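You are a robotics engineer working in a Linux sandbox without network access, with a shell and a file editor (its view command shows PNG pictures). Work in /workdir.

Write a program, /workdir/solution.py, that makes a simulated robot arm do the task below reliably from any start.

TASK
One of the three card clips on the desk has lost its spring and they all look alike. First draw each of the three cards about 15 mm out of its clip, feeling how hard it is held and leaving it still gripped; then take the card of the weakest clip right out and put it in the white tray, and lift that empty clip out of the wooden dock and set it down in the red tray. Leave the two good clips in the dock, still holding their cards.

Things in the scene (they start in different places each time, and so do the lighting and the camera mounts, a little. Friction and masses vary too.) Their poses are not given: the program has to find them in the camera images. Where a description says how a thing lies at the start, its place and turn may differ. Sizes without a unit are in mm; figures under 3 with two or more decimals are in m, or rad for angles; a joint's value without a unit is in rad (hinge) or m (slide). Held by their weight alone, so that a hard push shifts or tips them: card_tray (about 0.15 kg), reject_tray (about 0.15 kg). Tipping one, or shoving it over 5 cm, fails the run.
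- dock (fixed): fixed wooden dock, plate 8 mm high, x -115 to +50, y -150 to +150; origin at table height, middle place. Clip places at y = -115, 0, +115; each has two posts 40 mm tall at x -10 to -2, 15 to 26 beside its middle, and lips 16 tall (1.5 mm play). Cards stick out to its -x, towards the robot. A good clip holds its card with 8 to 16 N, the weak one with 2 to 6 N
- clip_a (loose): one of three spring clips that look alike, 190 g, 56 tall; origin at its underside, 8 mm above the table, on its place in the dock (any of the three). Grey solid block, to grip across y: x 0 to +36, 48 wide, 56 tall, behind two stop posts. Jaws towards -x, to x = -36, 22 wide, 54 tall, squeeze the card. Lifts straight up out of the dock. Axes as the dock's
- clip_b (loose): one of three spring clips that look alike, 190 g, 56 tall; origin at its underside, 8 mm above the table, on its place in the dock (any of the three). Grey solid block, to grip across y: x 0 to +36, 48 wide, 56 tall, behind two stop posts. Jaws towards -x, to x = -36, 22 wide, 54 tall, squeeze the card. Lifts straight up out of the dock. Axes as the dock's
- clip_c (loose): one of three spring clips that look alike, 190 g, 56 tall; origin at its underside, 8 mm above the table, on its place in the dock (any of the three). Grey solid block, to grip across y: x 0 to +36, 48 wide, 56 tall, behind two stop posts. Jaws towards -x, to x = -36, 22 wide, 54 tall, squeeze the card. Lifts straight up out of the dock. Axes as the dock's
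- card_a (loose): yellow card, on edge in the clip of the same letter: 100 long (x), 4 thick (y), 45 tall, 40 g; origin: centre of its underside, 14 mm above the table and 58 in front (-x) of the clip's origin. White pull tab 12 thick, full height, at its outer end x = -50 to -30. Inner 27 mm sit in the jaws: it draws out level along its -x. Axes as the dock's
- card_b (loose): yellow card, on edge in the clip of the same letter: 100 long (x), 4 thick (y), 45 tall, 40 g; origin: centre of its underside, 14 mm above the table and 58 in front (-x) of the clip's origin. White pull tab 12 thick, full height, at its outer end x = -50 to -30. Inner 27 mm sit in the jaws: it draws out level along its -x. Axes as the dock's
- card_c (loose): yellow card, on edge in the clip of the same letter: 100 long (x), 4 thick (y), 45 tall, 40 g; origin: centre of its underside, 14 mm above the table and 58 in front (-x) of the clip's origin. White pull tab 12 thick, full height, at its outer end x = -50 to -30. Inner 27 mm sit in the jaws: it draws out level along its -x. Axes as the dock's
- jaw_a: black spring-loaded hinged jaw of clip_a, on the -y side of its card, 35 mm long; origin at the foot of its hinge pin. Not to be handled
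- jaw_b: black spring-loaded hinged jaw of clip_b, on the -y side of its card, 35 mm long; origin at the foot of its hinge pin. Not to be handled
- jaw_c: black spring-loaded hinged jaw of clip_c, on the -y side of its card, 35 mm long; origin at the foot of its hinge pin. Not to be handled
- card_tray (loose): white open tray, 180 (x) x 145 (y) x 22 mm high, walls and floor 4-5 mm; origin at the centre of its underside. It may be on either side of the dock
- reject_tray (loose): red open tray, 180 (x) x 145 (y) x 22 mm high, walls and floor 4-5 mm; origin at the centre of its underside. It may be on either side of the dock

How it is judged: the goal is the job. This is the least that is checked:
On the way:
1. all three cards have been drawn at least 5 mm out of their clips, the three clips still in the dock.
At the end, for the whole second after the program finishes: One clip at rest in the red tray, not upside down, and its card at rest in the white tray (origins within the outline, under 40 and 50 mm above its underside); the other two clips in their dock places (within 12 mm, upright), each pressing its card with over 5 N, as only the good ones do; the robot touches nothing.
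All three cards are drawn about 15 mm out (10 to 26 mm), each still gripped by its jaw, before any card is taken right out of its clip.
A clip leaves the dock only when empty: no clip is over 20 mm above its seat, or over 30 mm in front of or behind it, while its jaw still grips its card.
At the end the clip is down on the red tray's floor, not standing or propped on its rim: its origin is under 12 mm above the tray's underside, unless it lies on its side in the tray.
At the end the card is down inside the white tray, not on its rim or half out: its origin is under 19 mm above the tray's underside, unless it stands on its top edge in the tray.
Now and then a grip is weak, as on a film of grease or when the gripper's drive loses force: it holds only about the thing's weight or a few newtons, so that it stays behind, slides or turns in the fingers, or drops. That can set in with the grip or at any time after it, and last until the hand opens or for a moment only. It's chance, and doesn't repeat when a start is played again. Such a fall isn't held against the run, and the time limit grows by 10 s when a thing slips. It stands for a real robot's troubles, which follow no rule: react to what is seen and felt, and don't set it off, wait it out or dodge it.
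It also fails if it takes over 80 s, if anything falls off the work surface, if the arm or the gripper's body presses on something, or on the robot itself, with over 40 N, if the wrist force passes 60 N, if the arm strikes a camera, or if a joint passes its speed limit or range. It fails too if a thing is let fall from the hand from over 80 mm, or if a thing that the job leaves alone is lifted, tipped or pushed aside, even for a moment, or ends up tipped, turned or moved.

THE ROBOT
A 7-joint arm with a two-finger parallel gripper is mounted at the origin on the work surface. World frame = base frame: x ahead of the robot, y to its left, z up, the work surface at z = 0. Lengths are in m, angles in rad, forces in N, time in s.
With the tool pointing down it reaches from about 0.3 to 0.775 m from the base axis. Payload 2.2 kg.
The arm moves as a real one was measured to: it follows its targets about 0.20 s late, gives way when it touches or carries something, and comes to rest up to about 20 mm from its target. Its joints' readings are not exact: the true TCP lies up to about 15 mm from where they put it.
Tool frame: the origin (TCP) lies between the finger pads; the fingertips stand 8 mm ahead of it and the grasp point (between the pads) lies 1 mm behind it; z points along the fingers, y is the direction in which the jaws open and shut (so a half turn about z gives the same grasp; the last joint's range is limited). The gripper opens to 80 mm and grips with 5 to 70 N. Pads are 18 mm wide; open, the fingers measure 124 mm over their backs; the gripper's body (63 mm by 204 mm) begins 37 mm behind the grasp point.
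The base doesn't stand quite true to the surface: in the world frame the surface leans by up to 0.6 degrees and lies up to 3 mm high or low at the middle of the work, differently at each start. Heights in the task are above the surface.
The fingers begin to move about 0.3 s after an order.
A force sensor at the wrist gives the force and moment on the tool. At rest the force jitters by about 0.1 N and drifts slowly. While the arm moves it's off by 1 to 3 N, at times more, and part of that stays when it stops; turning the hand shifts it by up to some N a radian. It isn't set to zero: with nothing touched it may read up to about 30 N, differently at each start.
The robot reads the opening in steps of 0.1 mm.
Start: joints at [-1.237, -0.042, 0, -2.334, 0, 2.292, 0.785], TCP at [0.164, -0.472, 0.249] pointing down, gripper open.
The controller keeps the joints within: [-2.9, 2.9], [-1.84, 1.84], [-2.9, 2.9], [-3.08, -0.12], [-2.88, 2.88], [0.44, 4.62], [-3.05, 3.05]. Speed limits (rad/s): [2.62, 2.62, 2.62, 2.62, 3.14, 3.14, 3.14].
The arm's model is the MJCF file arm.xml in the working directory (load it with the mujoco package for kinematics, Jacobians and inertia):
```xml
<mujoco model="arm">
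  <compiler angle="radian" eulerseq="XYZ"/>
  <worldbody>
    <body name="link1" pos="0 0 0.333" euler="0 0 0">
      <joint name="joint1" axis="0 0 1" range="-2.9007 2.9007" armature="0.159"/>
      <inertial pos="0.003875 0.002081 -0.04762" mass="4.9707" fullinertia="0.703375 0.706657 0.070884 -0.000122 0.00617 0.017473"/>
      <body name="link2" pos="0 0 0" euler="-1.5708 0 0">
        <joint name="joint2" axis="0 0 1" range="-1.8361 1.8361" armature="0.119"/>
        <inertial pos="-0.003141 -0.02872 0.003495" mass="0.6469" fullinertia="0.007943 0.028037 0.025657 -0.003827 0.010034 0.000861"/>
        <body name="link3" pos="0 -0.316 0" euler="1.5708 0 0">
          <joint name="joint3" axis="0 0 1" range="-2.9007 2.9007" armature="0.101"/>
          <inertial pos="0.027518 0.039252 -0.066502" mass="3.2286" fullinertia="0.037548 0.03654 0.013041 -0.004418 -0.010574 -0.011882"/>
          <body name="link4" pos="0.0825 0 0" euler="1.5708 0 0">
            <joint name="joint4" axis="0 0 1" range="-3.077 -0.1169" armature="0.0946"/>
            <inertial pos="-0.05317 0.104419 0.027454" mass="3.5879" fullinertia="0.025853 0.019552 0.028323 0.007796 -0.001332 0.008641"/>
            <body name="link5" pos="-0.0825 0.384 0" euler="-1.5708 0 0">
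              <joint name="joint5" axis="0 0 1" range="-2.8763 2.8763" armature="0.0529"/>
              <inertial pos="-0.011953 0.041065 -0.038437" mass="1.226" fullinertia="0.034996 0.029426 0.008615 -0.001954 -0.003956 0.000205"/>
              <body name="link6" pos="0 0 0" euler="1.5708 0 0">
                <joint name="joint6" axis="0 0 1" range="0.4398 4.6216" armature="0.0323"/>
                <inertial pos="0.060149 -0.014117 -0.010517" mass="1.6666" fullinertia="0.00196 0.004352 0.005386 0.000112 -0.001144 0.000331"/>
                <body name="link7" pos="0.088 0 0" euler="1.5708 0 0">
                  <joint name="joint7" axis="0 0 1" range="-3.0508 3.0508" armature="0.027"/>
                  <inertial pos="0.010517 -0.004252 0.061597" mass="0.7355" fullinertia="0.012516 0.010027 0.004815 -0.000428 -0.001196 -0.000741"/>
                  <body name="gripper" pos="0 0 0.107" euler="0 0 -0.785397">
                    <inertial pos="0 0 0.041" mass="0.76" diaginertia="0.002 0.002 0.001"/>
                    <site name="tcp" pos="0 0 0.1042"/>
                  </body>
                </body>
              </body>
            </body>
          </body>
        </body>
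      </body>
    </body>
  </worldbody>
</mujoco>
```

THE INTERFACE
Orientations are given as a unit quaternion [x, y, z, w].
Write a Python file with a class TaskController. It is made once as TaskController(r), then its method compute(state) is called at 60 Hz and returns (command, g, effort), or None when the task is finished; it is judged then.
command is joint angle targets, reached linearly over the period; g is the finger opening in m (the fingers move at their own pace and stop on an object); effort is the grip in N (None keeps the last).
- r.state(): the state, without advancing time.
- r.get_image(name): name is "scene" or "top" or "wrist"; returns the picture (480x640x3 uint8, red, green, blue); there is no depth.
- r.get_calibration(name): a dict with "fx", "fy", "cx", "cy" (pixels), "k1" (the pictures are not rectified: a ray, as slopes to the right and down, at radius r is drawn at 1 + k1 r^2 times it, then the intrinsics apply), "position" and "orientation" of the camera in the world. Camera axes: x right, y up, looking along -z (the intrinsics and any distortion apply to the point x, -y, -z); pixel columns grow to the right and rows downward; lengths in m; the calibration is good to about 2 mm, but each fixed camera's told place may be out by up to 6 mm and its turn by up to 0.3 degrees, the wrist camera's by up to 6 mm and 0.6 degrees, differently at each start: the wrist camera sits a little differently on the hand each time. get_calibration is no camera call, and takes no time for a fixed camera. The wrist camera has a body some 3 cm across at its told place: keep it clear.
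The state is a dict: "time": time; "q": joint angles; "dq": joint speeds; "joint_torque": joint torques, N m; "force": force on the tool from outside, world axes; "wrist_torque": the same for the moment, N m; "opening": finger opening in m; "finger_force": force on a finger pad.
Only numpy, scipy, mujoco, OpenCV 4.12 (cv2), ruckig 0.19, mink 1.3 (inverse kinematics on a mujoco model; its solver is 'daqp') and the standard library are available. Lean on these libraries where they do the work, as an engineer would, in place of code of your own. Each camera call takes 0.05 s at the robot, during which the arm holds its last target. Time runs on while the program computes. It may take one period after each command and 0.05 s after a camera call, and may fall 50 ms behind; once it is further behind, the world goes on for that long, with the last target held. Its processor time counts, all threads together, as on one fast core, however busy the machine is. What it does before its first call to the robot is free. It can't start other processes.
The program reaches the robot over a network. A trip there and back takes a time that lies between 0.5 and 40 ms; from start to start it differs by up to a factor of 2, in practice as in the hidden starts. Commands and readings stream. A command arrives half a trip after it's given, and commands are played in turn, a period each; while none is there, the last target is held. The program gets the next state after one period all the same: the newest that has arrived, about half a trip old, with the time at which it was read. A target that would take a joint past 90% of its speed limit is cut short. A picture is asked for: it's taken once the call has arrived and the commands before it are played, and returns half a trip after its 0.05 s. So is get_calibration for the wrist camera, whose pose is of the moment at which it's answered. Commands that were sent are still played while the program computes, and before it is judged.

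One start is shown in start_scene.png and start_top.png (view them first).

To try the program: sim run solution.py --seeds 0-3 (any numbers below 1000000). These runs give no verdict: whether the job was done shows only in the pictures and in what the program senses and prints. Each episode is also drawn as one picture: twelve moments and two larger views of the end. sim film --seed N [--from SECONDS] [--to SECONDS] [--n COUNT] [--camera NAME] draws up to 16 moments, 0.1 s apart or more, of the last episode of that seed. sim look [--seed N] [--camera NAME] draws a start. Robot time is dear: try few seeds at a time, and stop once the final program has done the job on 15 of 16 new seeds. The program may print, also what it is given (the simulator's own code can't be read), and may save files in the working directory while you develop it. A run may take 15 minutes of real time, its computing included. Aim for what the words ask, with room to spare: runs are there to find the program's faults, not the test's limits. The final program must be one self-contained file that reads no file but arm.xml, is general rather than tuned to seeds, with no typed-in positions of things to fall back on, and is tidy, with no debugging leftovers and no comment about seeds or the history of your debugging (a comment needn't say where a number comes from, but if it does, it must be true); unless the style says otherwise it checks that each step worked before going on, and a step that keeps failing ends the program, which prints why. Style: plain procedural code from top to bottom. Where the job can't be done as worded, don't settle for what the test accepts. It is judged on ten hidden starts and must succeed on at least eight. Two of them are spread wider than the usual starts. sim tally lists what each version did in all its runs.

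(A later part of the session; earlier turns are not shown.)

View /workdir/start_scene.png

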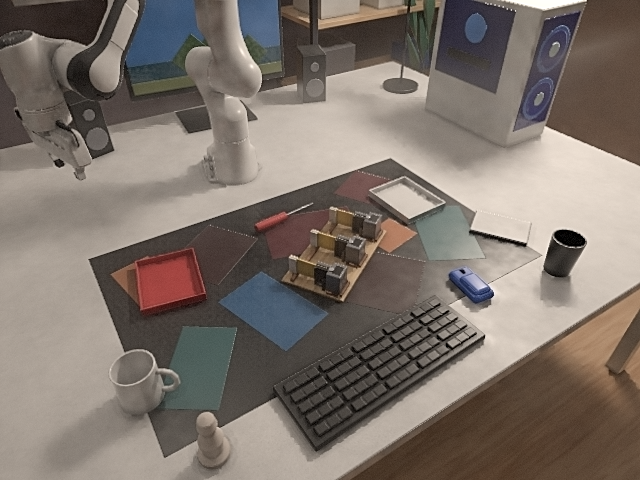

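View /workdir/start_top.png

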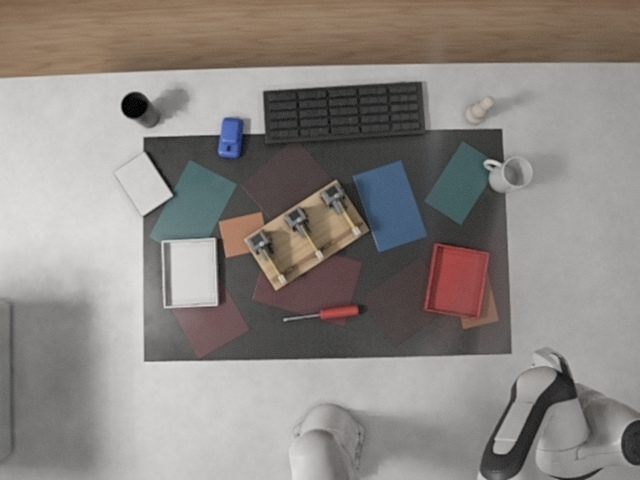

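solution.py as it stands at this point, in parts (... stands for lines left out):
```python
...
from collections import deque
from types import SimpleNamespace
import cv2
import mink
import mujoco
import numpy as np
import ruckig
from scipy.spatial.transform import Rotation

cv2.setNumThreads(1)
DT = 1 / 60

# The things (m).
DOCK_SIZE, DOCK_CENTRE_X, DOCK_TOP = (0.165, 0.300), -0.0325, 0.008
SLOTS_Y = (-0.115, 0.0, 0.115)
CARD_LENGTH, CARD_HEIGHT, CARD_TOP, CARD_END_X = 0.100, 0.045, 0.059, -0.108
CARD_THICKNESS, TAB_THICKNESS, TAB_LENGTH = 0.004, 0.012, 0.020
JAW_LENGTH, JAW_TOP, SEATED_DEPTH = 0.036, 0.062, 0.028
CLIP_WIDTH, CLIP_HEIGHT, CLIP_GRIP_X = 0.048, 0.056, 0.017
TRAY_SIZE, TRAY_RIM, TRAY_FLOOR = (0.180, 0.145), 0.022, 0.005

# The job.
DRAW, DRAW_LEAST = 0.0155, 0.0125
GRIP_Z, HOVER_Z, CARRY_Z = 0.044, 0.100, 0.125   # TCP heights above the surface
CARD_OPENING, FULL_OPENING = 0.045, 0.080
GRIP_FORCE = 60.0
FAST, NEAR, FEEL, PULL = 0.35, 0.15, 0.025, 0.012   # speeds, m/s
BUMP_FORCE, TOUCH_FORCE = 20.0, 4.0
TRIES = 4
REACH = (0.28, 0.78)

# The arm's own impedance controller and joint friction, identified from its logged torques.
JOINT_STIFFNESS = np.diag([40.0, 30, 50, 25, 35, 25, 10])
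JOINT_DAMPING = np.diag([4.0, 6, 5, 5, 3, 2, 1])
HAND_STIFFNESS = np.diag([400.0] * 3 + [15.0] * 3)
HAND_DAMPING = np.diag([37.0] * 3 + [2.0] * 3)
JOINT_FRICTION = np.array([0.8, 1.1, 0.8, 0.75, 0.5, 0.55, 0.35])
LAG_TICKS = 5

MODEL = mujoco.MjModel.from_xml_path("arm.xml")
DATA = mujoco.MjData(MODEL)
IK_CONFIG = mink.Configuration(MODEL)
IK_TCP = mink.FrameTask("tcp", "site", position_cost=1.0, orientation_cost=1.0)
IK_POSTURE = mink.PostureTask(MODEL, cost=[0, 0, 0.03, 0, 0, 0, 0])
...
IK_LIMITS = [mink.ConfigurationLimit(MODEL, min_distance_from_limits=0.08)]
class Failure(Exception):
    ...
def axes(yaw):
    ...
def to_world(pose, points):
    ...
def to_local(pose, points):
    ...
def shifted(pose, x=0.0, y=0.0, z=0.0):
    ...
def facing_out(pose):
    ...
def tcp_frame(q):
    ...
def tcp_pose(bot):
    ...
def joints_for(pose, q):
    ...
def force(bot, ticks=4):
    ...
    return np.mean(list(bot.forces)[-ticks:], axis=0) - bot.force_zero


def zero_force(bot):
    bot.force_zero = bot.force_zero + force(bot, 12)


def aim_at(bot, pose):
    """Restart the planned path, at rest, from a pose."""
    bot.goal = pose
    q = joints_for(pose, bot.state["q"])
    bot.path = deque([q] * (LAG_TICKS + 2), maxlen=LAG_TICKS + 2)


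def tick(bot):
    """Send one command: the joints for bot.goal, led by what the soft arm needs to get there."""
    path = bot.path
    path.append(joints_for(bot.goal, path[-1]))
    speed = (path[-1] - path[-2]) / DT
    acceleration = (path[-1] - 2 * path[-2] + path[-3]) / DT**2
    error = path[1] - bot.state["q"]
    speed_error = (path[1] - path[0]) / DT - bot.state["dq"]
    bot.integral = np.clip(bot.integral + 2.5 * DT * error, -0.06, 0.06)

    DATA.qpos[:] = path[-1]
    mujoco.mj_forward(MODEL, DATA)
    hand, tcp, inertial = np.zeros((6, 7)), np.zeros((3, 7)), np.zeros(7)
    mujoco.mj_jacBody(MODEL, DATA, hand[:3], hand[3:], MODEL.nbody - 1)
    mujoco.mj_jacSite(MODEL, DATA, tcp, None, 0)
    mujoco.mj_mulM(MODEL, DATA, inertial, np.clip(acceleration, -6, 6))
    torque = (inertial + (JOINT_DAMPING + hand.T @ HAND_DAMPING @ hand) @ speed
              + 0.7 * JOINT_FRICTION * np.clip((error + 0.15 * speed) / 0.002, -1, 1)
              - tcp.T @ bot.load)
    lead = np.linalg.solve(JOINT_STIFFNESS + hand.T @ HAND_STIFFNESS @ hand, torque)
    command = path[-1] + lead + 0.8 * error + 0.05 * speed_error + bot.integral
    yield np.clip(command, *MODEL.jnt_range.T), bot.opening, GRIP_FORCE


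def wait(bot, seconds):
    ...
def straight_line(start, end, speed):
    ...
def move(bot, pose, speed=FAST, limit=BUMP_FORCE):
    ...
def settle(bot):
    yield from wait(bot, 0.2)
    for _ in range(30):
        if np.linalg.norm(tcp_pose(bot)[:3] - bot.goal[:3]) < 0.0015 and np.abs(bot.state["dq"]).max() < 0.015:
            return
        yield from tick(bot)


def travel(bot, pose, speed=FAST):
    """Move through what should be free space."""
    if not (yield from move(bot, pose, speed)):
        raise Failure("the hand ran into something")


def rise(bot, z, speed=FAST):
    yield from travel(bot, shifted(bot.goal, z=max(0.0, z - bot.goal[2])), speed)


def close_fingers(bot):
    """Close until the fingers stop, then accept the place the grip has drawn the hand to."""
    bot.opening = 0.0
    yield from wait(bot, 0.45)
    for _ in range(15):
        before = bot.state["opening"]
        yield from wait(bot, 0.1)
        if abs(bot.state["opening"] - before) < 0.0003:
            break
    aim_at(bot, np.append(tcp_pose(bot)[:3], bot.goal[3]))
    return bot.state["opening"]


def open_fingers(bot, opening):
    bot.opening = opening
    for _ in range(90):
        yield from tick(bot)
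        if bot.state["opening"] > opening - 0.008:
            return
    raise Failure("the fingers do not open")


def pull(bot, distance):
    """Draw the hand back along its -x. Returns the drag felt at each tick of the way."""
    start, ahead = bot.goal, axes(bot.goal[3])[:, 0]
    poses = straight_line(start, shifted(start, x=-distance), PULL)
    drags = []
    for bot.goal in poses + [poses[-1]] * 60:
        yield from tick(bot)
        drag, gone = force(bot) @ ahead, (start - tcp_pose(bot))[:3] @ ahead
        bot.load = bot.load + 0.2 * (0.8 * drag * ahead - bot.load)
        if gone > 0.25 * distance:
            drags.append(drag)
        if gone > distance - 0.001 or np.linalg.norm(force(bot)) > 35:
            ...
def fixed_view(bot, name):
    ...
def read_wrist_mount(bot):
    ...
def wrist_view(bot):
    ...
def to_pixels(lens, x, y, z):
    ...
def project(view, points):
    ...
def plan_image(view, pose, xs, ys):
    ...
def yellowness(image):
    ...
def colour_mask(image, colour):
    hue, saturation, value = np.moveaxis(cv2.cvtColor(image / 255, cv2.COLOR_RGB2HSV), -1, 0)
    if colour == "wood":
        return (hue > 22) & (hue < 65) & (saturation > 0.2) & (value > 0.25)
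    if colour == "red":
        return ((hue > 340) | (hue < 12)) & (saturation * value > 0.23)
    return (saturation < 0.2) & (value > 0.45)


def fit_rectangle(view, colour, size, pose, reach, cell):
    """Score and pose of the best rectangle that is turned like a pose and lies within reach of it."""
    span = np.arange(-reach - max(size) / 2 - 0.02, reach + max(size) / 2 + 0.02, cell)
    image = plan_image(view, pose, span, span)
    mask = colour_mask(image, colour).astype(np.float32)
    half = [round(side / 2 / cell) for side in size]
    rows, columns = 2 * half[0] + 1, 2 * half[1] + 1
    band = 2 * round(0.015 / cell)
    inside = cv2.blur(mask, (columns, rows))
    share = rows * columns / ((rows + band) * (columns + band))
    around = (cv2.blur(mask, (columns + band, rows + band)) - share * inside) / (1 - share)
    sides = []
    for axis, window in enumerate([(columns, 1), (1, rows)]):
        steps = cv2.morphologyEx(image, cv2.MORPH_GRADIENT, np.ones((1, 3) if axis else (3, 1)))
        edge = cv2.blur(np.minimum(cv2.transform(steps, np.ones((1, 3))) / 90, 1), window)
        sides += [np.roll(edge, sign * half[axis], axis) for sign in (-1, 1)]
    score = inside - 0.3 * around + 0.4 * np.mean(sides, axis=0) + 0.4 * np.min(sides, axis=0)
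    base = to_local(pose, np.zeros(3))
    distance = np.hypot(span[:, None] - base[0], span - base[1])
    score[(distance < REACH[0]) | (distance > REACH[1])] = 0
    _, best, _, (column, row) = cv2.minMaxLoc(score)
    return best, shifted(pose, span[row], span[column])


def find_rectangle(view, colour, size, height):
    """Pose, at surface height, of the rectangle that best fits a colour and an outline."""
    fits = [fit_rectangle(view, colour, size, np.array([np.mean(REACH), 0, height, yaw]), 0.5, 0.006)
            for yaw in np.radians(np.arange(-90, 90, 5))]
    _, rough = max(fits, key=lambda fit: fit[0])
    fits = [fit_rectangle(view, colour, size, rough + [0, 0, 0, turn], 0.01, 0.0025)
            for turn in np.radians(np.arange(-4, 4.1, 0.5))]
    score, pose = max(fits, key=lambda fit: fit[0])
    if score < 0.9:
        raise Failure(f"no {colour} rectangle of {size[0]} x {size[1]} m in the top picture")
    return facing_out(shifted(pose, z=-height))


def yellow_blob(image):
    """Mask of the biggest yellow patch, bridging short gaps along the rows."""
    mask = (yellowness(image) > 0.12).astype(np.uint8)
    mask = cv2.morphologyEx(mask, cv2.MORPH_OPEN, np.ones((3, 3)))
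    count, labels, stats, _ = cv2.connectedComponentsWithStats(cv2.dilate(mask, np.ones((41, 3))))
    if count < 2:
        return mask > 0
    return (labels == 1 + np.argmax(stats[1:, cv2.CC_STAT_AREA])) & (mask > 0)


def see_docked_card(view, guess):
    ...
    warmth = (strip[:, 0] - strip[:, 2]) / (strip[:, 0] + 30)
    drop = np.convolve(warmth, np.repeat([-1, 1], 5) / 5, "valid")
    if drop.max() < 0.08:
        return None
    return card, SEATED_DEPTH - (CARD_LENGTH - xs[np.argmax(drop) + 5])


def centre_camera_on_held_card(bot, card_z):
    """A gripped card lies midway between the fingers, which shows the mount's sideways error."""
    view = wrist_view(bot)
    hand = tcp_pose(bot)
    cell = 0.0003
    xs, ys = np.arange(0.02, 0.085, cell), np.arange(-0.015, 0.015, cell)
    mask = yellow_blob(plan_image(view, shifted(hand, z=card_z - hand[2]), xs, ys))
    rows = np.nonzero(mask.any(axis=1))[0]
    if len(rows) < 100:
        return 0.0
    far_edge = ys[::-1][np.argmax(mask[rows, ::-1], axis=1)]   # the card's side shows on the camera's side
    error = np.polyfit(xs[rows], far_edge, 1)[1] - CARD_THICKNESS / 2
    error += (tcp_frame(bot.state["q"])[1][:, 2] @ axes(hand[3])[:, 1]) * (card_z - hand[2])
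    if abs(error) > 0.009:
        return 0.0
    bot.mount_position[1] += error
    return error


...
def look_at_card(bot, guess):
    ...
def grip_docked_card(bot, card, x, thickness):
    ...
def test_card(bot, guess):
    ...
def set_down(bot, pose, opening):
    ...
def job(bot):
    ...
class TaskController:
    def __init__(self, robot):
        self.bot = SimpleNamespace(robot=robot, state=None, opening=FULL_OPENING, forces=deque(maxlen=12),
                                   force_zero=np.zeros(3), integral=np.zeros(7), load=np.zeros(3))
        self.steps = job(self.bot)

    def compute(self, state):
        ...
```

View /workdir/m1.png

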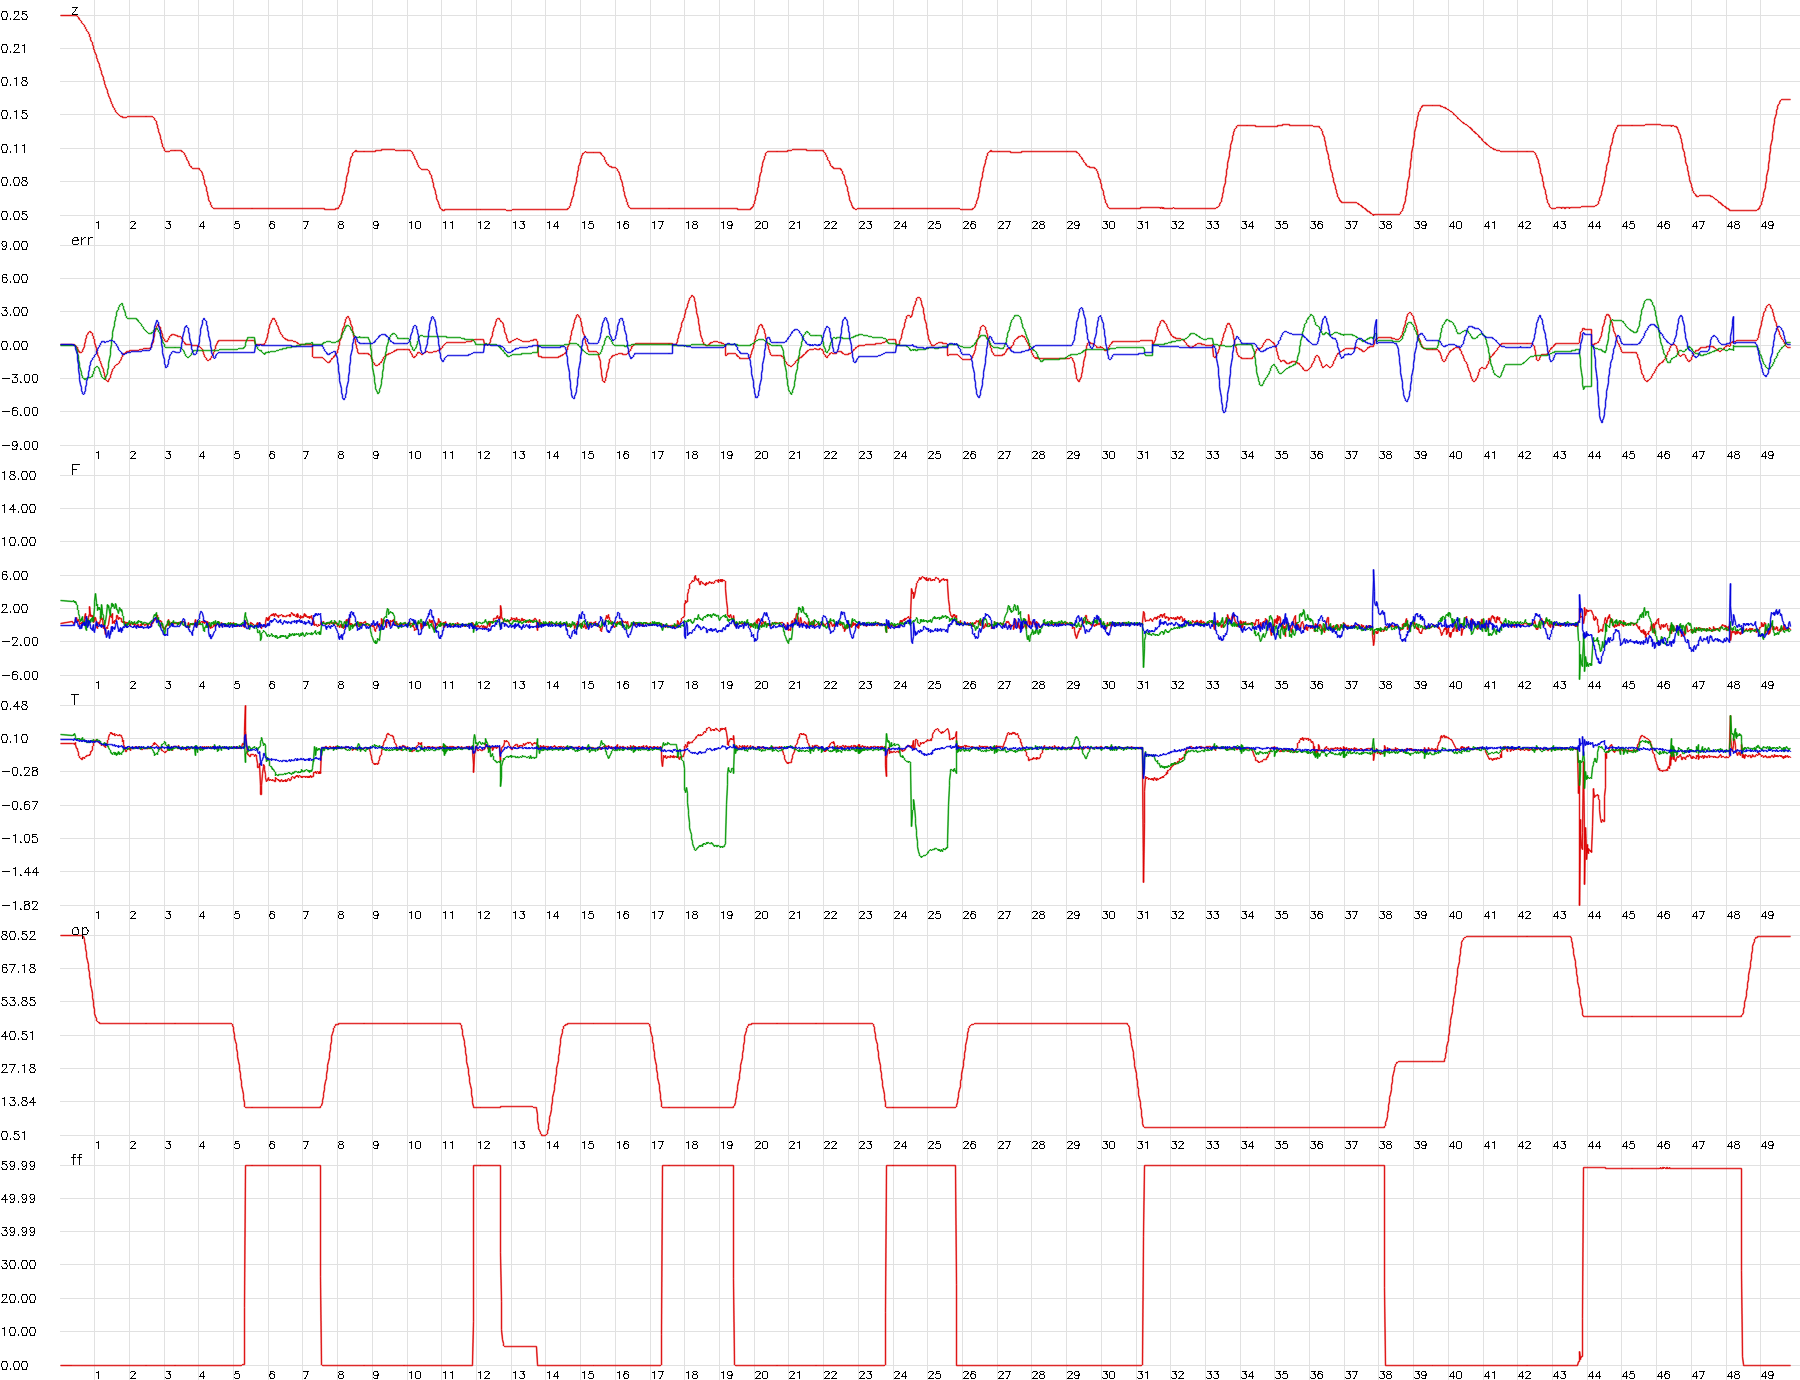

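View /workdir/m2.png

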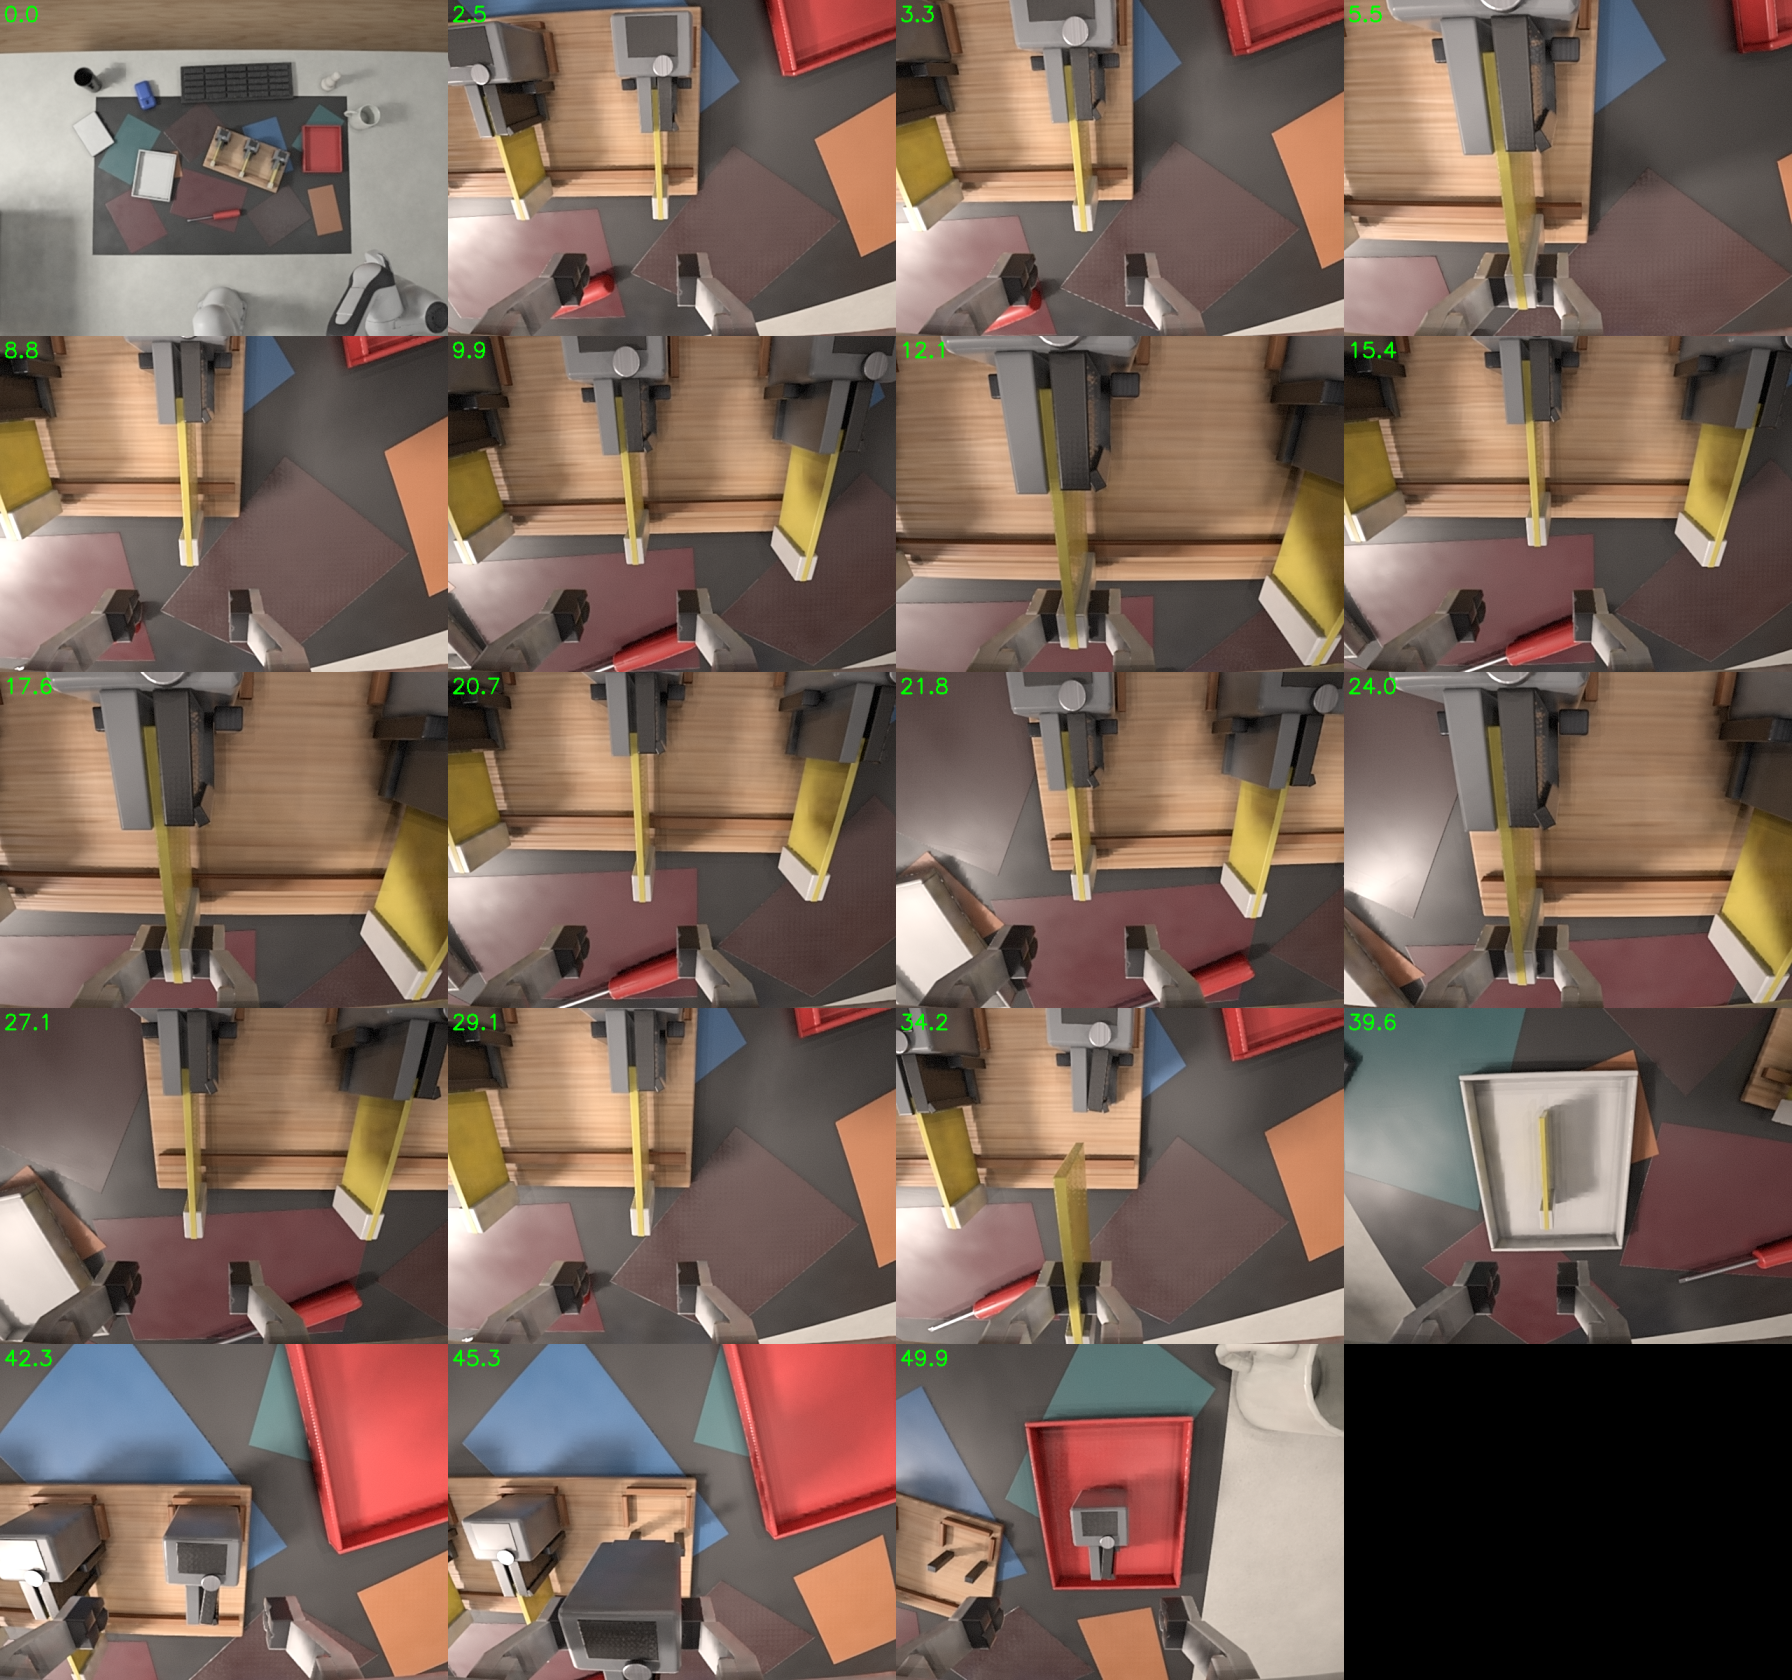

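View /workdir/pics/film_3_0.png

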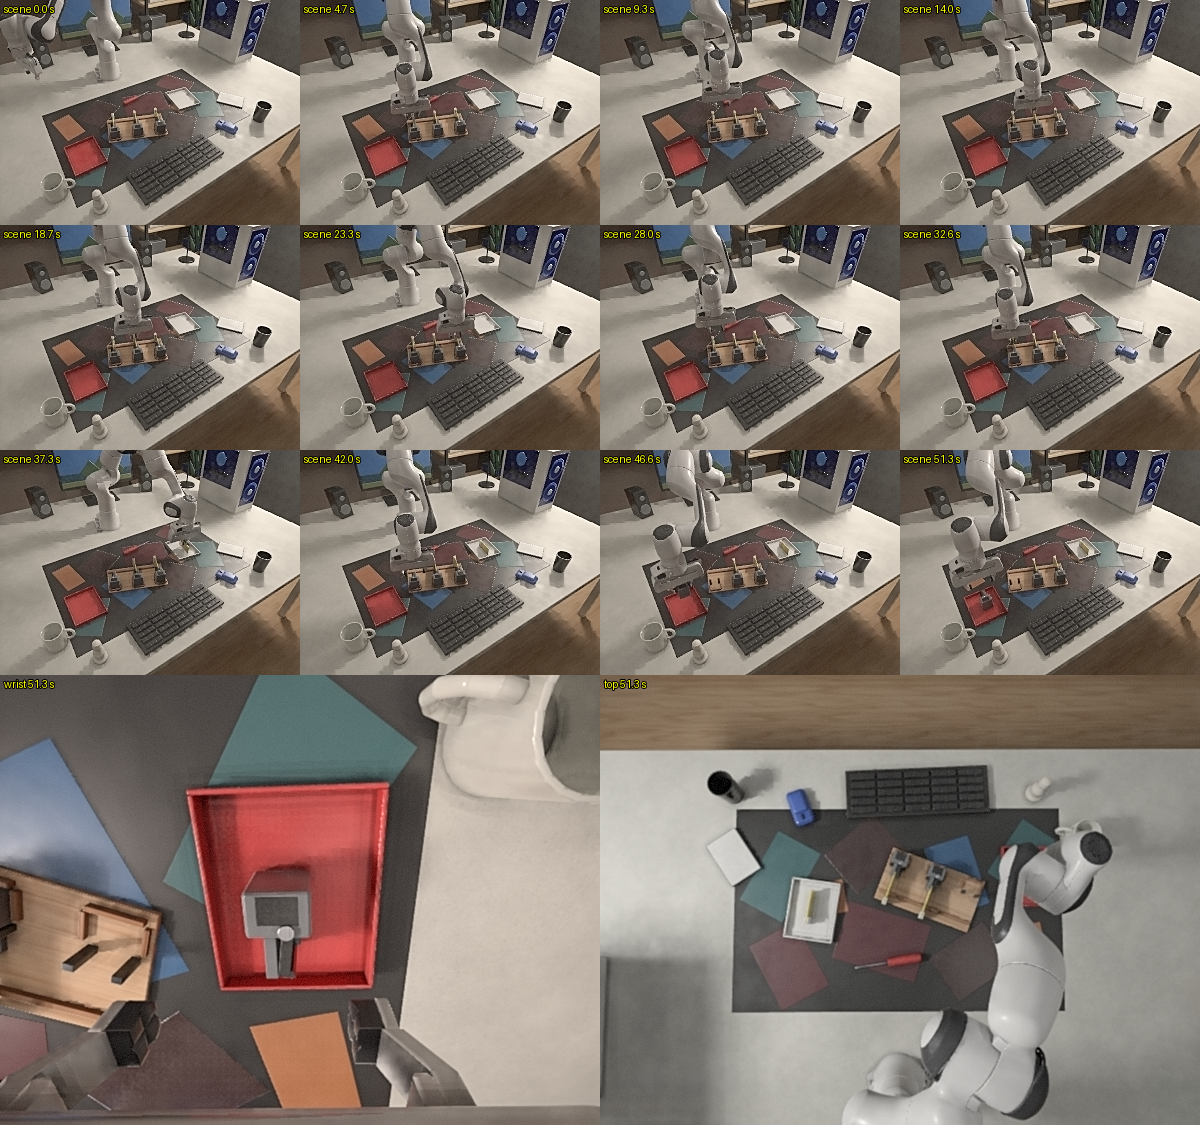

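```bash
cd /workdir; python - <<'E'
s=open('solution.py').read()

# ---- constants
a=s.index('# The things (m).'); b=s.index("# The arm's own")
s=s[:a]+'''# The things (m).
DOCK_SIZE, DOCK_CENTRE_X, DOCK_TOP = (0.165, 0.300), -0.0325, 0.008
SLOTS_Y = (-0.115, 0.0, 0.115)
CARD_LENGTH, CARD_HEIGHT, CARD_TOP, CARD_END_X = 0.100, 0.045, 0.059, -0.108
CARD_THICKNESS, TAB_THICKNESS, TAB_LENGTH = 0.004, 0.012, 0.020
JAW_LENGTH, JAW_TOP, SEATED_DEPTH = 0.036, 0.062, 0.028
BLOCK_LENGTH, BLOCK_WIDTH, BLOCK_HEIGHT = 0.036, 0.048, 0.056
TRAY_SIZE, TRAY_RIM, TRAY_FLOOR = (0.180, 0.145), 0.022, 0.005

# The job (m, m/s, N).
DRAW, DRAW_LEAST = 0.015, 0.0125
CARD_GRIP_DEPTH, CLIP_GRIP_DEPTH = 0.015, 0.020   # TCP below the thing's top
CARD_CARRY_X = 0.045                              # from the card's outer end, near its balance point
HOVER_Z, SEARCH_Z = 0.100, 0.180                  # TCP above the surface
CARRY_Z = 0.085                                   # a carried thing's underside above the surface
FINGERTIP, CARD_OPENING, FULL_OPENING = 0.008, 0.045, 0.080
FAST, NEAR, FEEL, PULL = 0.35, 0.15, 0.035, 0.012
GRIP_FORCE, BUMP_FORCE, TOUCH_FORCE = 60.0, 15.0, 4.0
REACH = (0.28, 0.78)
TRIES = 4

'''+s[b:]

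s=s.replace('''    path = bot.path
    path.append(''','''    if holding(bot):
        bot.last_held = bot.goal
    path = bot.path
    path.append(''')
s=s.replace('''def aim_at(''','''def holding(bot):
    width = bot.grip_width
    return bot.opening == 0 and bot.state["opening"] > max(width / 2, width - 0.008, 0.002)


def aim_at(''')

a=s.index('def travel'); b=s.index('def open_fingers')
s=s[:a]+'''def travel(bot, pose, speed=FAST):
    """Move through what should be free space, going up and over anything that is met."""
    for lift in (0.0, 0.03, 0.06):
        if lift:
            yield from settle(bot)
            yield from move(bot, shifted(bot.goal, z=0.03), NEAR, 2 * BUMP_FORCE)
        if (yield from move(bot, shifted(pose, z=lift), speed)):
            return
    raise Failure("the hand keeps running into something")


def rise(bot, z, speed=FAST):
    if z > bot.goal[2]:
        yield from travel(bot, shifted(bot.goal, z=z - bot.goal[2]), speed)


def feel_down(bot, z):
    """Lower the hand slowly towards a height. Returns whether something was touched on the way."""
    yield from wait(bot, 0.15)
    return not (yield from move(bot, shifted(bot.goal, z=z - bot.goal[2]), FEEL, TOUCH_FORCE))


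def close_fingers(bot):
    """Close until the fingers stop, then accept the place the grip has drawn the hand to."""
    bot.opening, bot.grip_width = 0.0, np.inf
    yield from wait(bot, 0.2)
    zero_force(bot)
    yield from wait(bot, 0.25)
    for _ in range(15):
        before = bot.state["opening"]
        yield from wait(bot, 0.1)
        if abs(bot.state["opening"] - before) < 0.0003:
            break
    aim_at(bot, np.append(tcp_pose(bot)[:3], bot.goal[3]))
    bot.grip_width, bot.last_held = bot.state["opening"], bot.goal
    return bot.grip_width


'''+s[b:]
s=s.replace('''    bot.opening = opening
    for _ in range(90):
        yield from tick(bot)
        if bot.state["opening"] > opening - 0.008:''','''    bot.opening = min(opening, FULL_OPENING)
    for _ in range(90):
        yield from tick(bot)
        if bot.state["opening"] > bot.opening - 0.005:''')
s=s.replace('''    return (saturation < 0.2) & (value > 0.45)''','''    return (saturation < 0.2) & (value > {"white": 0.45, "grey": 0.3}[colour])''')

s=s.replace('def fit_rectangle(view, colour, size, pose, reach, cell):','def fit_rectangle(view, colour, size, pose, reach, cell, avoid=()):')
s=s.replace('''    base = to_local(pose, np.zeros(3))
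    distance = np.hypot(span[:, None] - base[0], span - base[1])
    score[(distance < REACH[0]) | (distance > REACH[1])] = 0
''','''
    def distance(point):
        x, y, _ = to_local(pose, point[:3])
        return np.hypot(span[:, None] - x, span - y)

    from_base = distance(np.zeros(3))
    score[(from_base < REACH[0]) | (from_base > REACH[1]) | (distance(pose) > reach)] = 0
    for place in avoid:
        score[distance(place) < BLOCK_LENGTH] = 0
''')
a=s.index('def find_rectangle'); b=s.index('def yellow_blob')
s=s[:a]+'''def best_fit(view, colour, size, pose, turns, reach, cell, avoid=()):
    """The best of fit_rectangle over some turns (in degrees) of the pose."""
    return max((fit_rectangle(view, colour, size, pose + [0, 0, 0, turn], reach, cell, avoid)
                for turn in np.radians(turns)), key=lambda fit: fit[0])


def find_on_desk(view, colour, size, height):
    """Pose, at surface height, of the dock or a tray."""
    middle = np.array([np.mean(REACH), 0, height, 0])
    _, rough = best_fit(view, colour, size, middle, np.arange(-90, 90, 5), 0.6, 0.006)
    score, pose = best_fit(view, colour, size, rough, np.arange(-4, 4.1, 0.5), 0.012, 0.0025)
    if score < 0.9:
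        raise Failure(f"no {colour} rectangle of {size[0]} x {size[1]} m in the top picture")
    return facing_out(shifted(pose, z=-height))


def lies_in_tray(view, colour, tray, thing):
    """Whether a thing's outline is within a tray's walls, both as this picture shows them."""
    score, rim = best_fit(view, colour, TRAY_SIZE, shifted(tray, z=TRAY_RIM), (-6, -3, 0, 3, 6), 0.03, 0.0025)
    corners = np.array([[1, 1, 0], [1, -1, 0], [-1, 1, 0], [-1, -1, 0]]) * [thing.length / 2, thing.width / 2, 0]
    offsets = to_local(rim if score > 1.1 else tray, to_world(thing.top, corners))[:, :2]
    print("tray", round(score, 2), to_local(tray, rim[:3]).round(3), np.abs(offsets).max(axis=0).round(3))
    return np.all(np.abs(offsets) < np.array(TRAY_SIZE) / 2 - 0.002)


'''+s[b:]

a=s.index('def centre_camera_on_held_card'); b=s.index('class TaskController')
s=s[:a]+'''def see_held_card(bot):
    """Where the top edge of the gripped card appears in the hand: its offset to the left of the
    fingers' middle, and how far ahead its inner end is. None if it is not seen."""
    view = wrist_view(bot)
    hand = tcp_pose(bot)
    position, rotation = tcp_frame(bot.state["q"])
    hand[:3] = position - CARD_GRIP_DEPTH * rotation[:, 2]
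    cell = 0.0003
    xs, ys = np.arange(0.02, 0.095, cell), np.arange(-0.015, 0.015, cell)
    mask = yellow_blob(plan_image(view, hand, xs, ys))
    seen = mask.any(axis=1)
    near = seen & (xs < 0.045)
    if near.sum() < 50:
        return None
    left_edge = ys[::-1][np.argmax(mask[:, ::-1], axis=1)]   # the card's face shows on the right
    left = np.median(left_edge[near])
    return left - CARD_THICKNESS / 2, xs[seen & (left_edge > left - 0.002)].max()


def see_loose_card(view, near, docked):
    """The loose card around a place on the surface, as its top's pose and its outline, or None."""
    yellow = (yellowness(view.image) > 0.12).astype(np.uint8)
    box = np.array([[x, y, z] for x in (-0.006, CARD_LENGTH + 0.006) for y in (-0.008, 0.008)
                    for z in (0.004, -CARD_HEIGHT - 0.004)])
    for card in docked:
        cv2.fillConvexPoly(yellow, cv2.convexHull(project(view, to_world(card, box)).astype(np.int32)), 0)
    view = SimpleNamespace(**{**vars(view), "image": 255 * yellow})
    span = np.arange(-0.22, 0.22, 0.001)

    def outline(height):
        plane = shifted(near, z=height)
        mask = cv2.morphologyEx(np.uint8(plan_image(view, plane, span, span) > 127), cv2.MORPH_OPEN, np.ones((2, 2)))
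        contours, _ = cv2.findContours(cv2.morphologyEx(mask, cv2.MORPH_CLOSE, np.ones((7, 7))),
                                       cv2.RETR_EXTERNAL, cv2.CHAIN_APPROX_SIMPLE)
        contour = max(contours, key=cv2.contourArea, default=None)
        if contour is None or cv2.contourArea(contour) < 150:
            return None
        centre, (length, width), angle = cv2.minAreaRect(np.float32(span[contour[:, 0, ::-1]]))
        if length < width:
            length, width, angle = width, length, angle + 90
        top = facing_out(shifted(plane, *centre) + [0, 0, 0, np.radians(angle)])
        return SimpleNamespace(top=top, length=length, width=width, flat=height < CARD_HEIGHT)

    card = outline(TAB_THICKNESS)
    if card and card.width < 0.025:
        return outline(CARD_HEIGHT + TRAY_FLOOR)
    if card:
        card.length += 2 * TAB_LENGTH   # the white tab may be at either end
    return card


def see_clip(view, near, reach, others):
    """The clip around a place on the surface, upright or on its side, by its block's upper face."""
    fits = []
    for width, height in ((BLOCK_WIDTH, BLOCK_HEIGHT), (BLOCK_HEIGHT, BLOCK_WIDTH)):
        size = (BLOCK_LENGTH, width)
        _, rough = best_fit(view, "grey", size, shifted(near, z=height + TRAY_FLOOR),
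                            np.arange(-90, 90, 7.5), reach, 0.002, others)
        ray = np.append((rough[:3] - view.position) / (rough[2] - view.position[2]), 0)
        for lift in (-0.006, 0.0, 0.006, 0.014, 0.024):
            score, top = best_fit(view, "grey", size, rough + lift * ray, (-4, -2, 0, 2, 4), 0.005, 0.001)
            fits.append((score, top, width, height))
    score, top, width, height = max(fits, key=lambda fit: fit[0])
    print("clip", round(score, 2), top.round(4), width)
    if score < 0.9:
        return None
    # The jaws may stick out from either end of the block.
    return SimpleNamespace(top=facing_out(top), length=BLOCK_LENGTH + 2 * JAW_LENGTH, width=width, height=height)


# ---------------------------------------------------------------- testing the cards

def look_at_card(bot, guess):
    """Hover over a docked card and measure it, shifting the viewpoint if it is not seen clearly."""
    for x, y, z in ((0, 0, 0), (0.02, 0.015, 0.02), (0.02, -0.01, 0.04), (0, 0.025, 0.04)):
        yield from travel(bot, shifted(guess, TAB_LENGTH / 2 + x, y, HOVER_Z - CARD_TOP + z))
        yield from settle(bot)
        seen = see_docked_card(wrist_view(bot), guess)
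        if seen:
            return seen
    raise Failure("a card cannot be seen in its clip")


def grip_docked_card(bot, card, x, thickness):
    """Grip a card from above, x from its outer end. Returns whether the fingers closed on it."""
    yield from travel(bot, shifted(card, x, 0, 0.025), NEAR)
    if not (yield from move(bot, shifted(card, x, 0, -CARD_GRIP_DEPTH), NEAR, 10.0)):
        return False
    yield from settle(bot)
    return abs((yield from close_fingers(bot)) - thickness) < 0.0025


def centre_camera(bot, card):
    """A gripped card is midway between the fingers: any offset seen is the camera mount's error."""
    seen = see_held_card(bot)
    print("held", seen and np.round(seen, 4))
    if seen and 0.0007 < abs(seen[0]) < 0.009:
        bot.mount_position[1] += seen[0]
        yield from move(bot, shifted(bot.goal, y=to_local(bot.goal, card[:3])[1] - seen[0]), FEEL)


def test_card(bot, guess):
    """Draw a card part way out. Returns its new pose, how far it is out and how hard it is held."""
    card, drawn = yield from look_at_card(bot, guess)
    holds = []
    for _ in range(TRIES):
        before, drags = drawn, []
        if (yield from grip_docked_card(bot, card, TAB_LENGTH / 2, TAB_THICKNESS)):
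            yield from centre_camera(bot, card)
            drags = yield from pull(bot, max(DRAW - drawn, 0.004) + 0.0012)
        yield from open_fingers(bot, CARD_OPENING)
        card, drawn = yield from look_at_card(bot, shifted(card, x=min(drawn - DRAW, 0)))
        if drags and drawn - before > 0.003:   # else the drag was that of the fingers sliding
            holds.append(np.percentile(drags, 70))
        if holds and drawn > DRAW_LEAST:
            return SimpleNamespace(card=card, drawn=drawn, hold=max(holds))
        print(f"The card is only {1000 * drawn:.0f} mm out; gripping it again.")
    raise Failure("a card could not be drawn")


# ---------------------------------------------------------------- moving things to the trays

def regrip_card(bot, pose):
    """Renew the grip at a pose close by, opening too little for the card to fall over."""
    print("The card slipped; gripping it again.")
    yield from open_fingers(bot, TAB_THICKNESS + 0.004)
    yield from move(bot, pose, FEEL, 2 * TOUCH_FORCE)
    yield from close_fingers(bot)


def take_card_out(bot, card):
    """Draw the card clear of its jaws and lift it a little, checking that it comes along."""
    for _ in range(TRIES):
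        card, drawn = yield from look_at_card(bot, card)
        if (yield from grip_docked_card(bot, card, CARD_CARRY_X, CARD_THICKNESS)):
            gripped = see_held_card(bot)
            if gripped:
                break
        yield from open_fingers(bot, CARD_OPENING)
    else:
        raise Failure("the weak clip's card could not be gripped")

    to_go = SEATED_DEPTH - drawn + 0.009
    for _ in range(TRIES):
        yield from pull(bot, to_go)
        seen = see_held_card(bot)
        print("out", np.round(gripped, 4), seen and np.round(seen, 4))
        if not seen:
            return
        to_go = seen[1] - gripped[1]
        if to_go < 0.004:
            break
        yield from regrip_card(bot, shifted(bot.goal, x=to_go))
    else:
        raise Failure("the card does not come out of its clip")

    low = bot.goal
    for _ in range(TRIES):
        yield from travel(bot, shifted(low, z=0.012), NEAR)
        yield from wait(bot, 0.1)
        lifted = see_held_card(bot)
        print("lifted", lifted and np.round(lifted, 4), bot.state["finger_force"])
        if not lifted or (abs(lifted[0] - seen[0]) < 0.0013 and bot.state["finger_force"] > GRIP_FORCE / 2):
            return
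        yield from move(bot, low, FEEL, TOUCH_FORCE)
        yield from regrip_card(bot, low)
    raise Failure("the card keeps slipping as it is lifted")


def pick_up(bot, thing, z):
    """Straddle a thing's width, feel down to a height and grip."""
    bot.opening = min(thing.width + 0.03, FULL_OPENING)
    yield from travel(bot, shifted(thing.top, z=max(0.05, bot.goal[2] - thing.top[2] - 0.08)))
    yield from move(bot, shifted(thing.top, z=FINGERTIP + 0.012), NEAR / 1.5, 2 * TOUCH_FORCE)
    if (yield from feel_down(bot, z)):
        yield from move(bot, shifted(bot.goal, z=0.001), FEEL)
    yield from close_fingers(bot)


def carry(bot, tray, drop):
    """Set the held thing, which reaches `drop` below the TCP, on a tray's floor and let go.
    Returns the place on the surface where it left the hand, there or on the way."""
    on_floor = shifted(tray, z=TRAY_FLOOR + drop)
    high = shifted(tray, z=CARRY_Z + drop)
    if holding(bot):
        yield from rise(bot, high[2], NEAR)
    if holding(bot):
        yield from travel(bot, high)
    if holding(bot):
        yield from move(bot, shifted(on_floor, z=0.03), NEAR, 2 * TOUCH_FORCE)
        yield from feel_down(bot, on_floor[2] - 0.02)
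        if bot.goal[2] > on_floor[2] + 0.008:   # an early touch is confirmed before letting go
            yield from feel_down(bot, on_floor[2] - 0.02)
        print("touch", (bot.goal - on_floor).round(4))
    if not holding(bot):
        print("The hand is empty; looking for what it lost.")
    yield from open_fingers(bot, bot.grip_width + 0.024)
    yield from rise(bot, tray[2] + HOVER_Z + 0.02)
    return np.array([*bot.last_held[:2], tray[2], bot.goal[3]])


def look_down(bot, place, y=0.0):
    """A wide wrist picture of a place on the surface."""
    bot.opening = FULL_OPENING
    yield from travel(bot, shifted(place, -0.02, y, SEARCH_Z))
    yield from settle(bot)
    return wrist_view(bot)


def find_card(bot, place, docked):
    """Look for the loose card, from straight over its long axis so that its true width shows."""
    for _ in range(TRIES):
        view = yield from look_down(bot, place, bot.mount_position[1])
        card = see_loose_card(view, place, docked)
        print("loose", card)
        if card is None:
            place = shifted(place, x=-0.06)
            continue
        place = np.append(card.top[:2], [place[2], card.top[3]])
        x, y, _ = to_local(card.top, view.position)
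        if abs(y) < 0.025 and abs(x - bot.mount_position[0]) < 0.07:
            return card, view
    raise Failure("the card cannot be found")


def deliver_card(bot, card, tray, docked):
    yield from take_card_out(bot, card)
    drop = CARD_HEIGHT - CARD_GRIP_DEPTH
    for x in (0.0, -0.02, 0.02, 0.0, None):   # each new grip is at another spot along the card
        place = yield from carry(bot, tray, drop)
        card, view = yield from find_card(bot, place, docked)
        if lies_in_tray(view, "white", tray, card):
            return
        if x is not None:
            card.top = shifted(card.top, x)
            yield from pick_up(bot, card, tray[2] - 0.005 if card.flat else card.top[2] - CARD_GRIP_DEPTH)
            drop = FINGERTIP if card.flat else CARD_HEIGHT - CARD_GRIP_DEPTH
    raise Failure("the card could not be put in the white tray")


def find_clip(bot, place, others):
    """Look for the clip around a place, then around the places beside it."""
    for x, y in ((0, 0), (0, 0.1), (0, -0.1), (-0.08, 0)):
        view = yield from look_down(bot, shifted(place, x, y))
        clip = see_clip(view, shifted(place, x, y), 0.15, others)
        if clip:
            return clip, view
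    raise Failure("the clip cannot be found")


def deliver_clip(bot, seat, tray, others):
    bot.opening = FULL_OPENING
    yield from travel(bot, shifted(seat, z=HOVER_Z + 0.015))
    yield from settle(bot)
    clip = see_clip(wrist_view(bot), seat, 0.015, others)
    if clip is None:
        clip, _ = yield from find_clip(bot, seat, others)
    for _ in range(TRIES):
        yield from pick_up(bot, clip, clip.top[2] - CLIP_GRIP_DEPTH)
        place = yield from carry(bot, tray, clip.height - CLIP_GRIP_DEPTH)
        clip, view = yield from find_clip(bot, place, others)
        if lies_in_tray(view, "red", tray, clip):
            return
    raise Failure("the clip could not be put in the red tray")


# ---------------------------------------------------------------- the job

def job(bot):
    aim_at(bot, tcp_pose(bot))
    read_wrist_mount(bot)
    top = fixed_view(bot, "top")
    dock = shifted(find_on_desk(top, "wood", DOCK_SIZE, DOCK_TOP), x=-DOCK_CENTRE_X)
    white_tray = find_on_desk(top, "white", TRAY_SIZE, TRAY_RIM)
    red_tray = find_on_desk(top, "red", TRAY_SIZE, TRAY_RIM)

    # The first card, seen from the wrist, shows how far the top camera and the arm disagree.
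    bot.opening = CARD_OPENING
    guesses = [shifted(dock, CARD_END_X, y, CARD_TOP) for y in SLOTS_Y]
    yield from travel(bot, shifted(guesses[0], 0.025, 0, 0.085))
    yield from settle(bot)
    seen = see_docked_card(wrist_view(bot), guesses[0])
    offset = np.append((seen[0] - guesses[0])[:3], 0) if seen else np.zeros(4)

    tests = []
    for guess in guesses:
        test = yield from test_card(bot, guess + offset)
        print(f"Card {len(tests) + 1}: {1000 * test.drawn:.1f} mm out, dragging {test.hold:.1f} N.")
        test.seat = shifted(test.card, x=test.drawn - CARD_END_X + BLOCK_LENGTH / 2, z=-CARD_TOP)
        offset = np.append((shifted(test.card, x=test.drawn) - guess)[:3], 0)
        tests.append(test)
    weak, *good = sorted(tests, key=lambda test: test.hold)

    yield from deliver_card(bot, weak.card, white_tray + offset, [test.card for test in good])
    yield from deliver_clip(bot, weak.seat, red_tray + offset, [test.seat for test in good])
    print("Done: the weak clip is in the red tray and its card in the white tray.")


'''+s[b:]
s=s.replace("state=None, opening=FULL_OPENING, forces=deque(maxlen=12),\n                                   force_zero=np.zeros(3), integral","state=None, opening=FULL_OPENING, grip_width=np.inf,\n                                   forces=deque(maxlen=12), force_zero=np.zeros(3),\n                                   integral")
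open('solution.py','w').write(s)
E
cat > dev/a5.py <<'E'
import sys; sys.path[:0]=['.','dev']
from solution import *; import solution as S, pickle,time
l,V=pickle.load(open('dev/log_0282.pkl','rb'))
for t,n,v,st in V:
    if n!='wrist': continue
    bot=SimpleNamespace(state=st); S.wrist_view=lambda b:v; h=tcp_pose(bot); t0=time.process_time()
    if st['opening']<.02: print(t,see_held_card(bot))
    h[2]=.008
    if 39<t<40: c=see_loose_card(v,h,[]); print(c,lies_in_tray(v,'white',h,c))
    if 42<t<43: print(see_clip(v,h,.015,[]),h)
    if t>49: c=see_clip(v,h,.15,[]); print(c,h,lies_in_tray(v,'red',h,c))
    if t>39: print('cpu',time.process_time()-t0)
E
python dev/a5.py
```

```text
5.55 (np.float64(-0.0017000000000000036), np.float64(0.08990000000000038))
12.1333 (np.float64(0.0009999999999999957), np.float64(0.08990000000000038))
17.5667 (np.float64(0.00039999999999999584), np.float64(0.08960000000000039))
24.0167 (np.float64(0.000699999999999994), np.float64(0.08960000000000039))
34.2333 (np.float64(0.000699999999999994), np.float64(0.055700000000000194))
tray 1.57 [ 0.    -0.005  0.022] [0.058 0.009]
namespace(top=array([ 0.50966551,  0.26113036,  0.058     , -0.14918209]), length=0.0989999994635582, width=0.005000000353902578, flat=False) True
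cpu 0.034824258
clip 1.42 [ 0.5556 -0.2247  0.063  -0.3688] 0.048
namespace(top=array([ 0.55564296, -0.22469019,  0.063     , -0.36877669]), length=0.10799999999999998, width=0.048, height=0.056) [ 0.56283041 -0.2226053   0.008      -0.33387011]
cpu 0.09675457199999982
cpu 4.24499999995831e-06
clip 1.53 [ 0.5939 -0.3885  0.063  -0.0251] 0.048
tray 1.59 [-0.007 -0.013  0.022] [0.059 0.039]
namespace(top=array([ 0.59392948, -0.38852963,  0.063     , -0.02513423]), length=0.10799999999999998, width=0.048, height=0.056) [ 0.59789262 -0.38818772  0.008      -0.02513423] True
cpu 0.269219809
```

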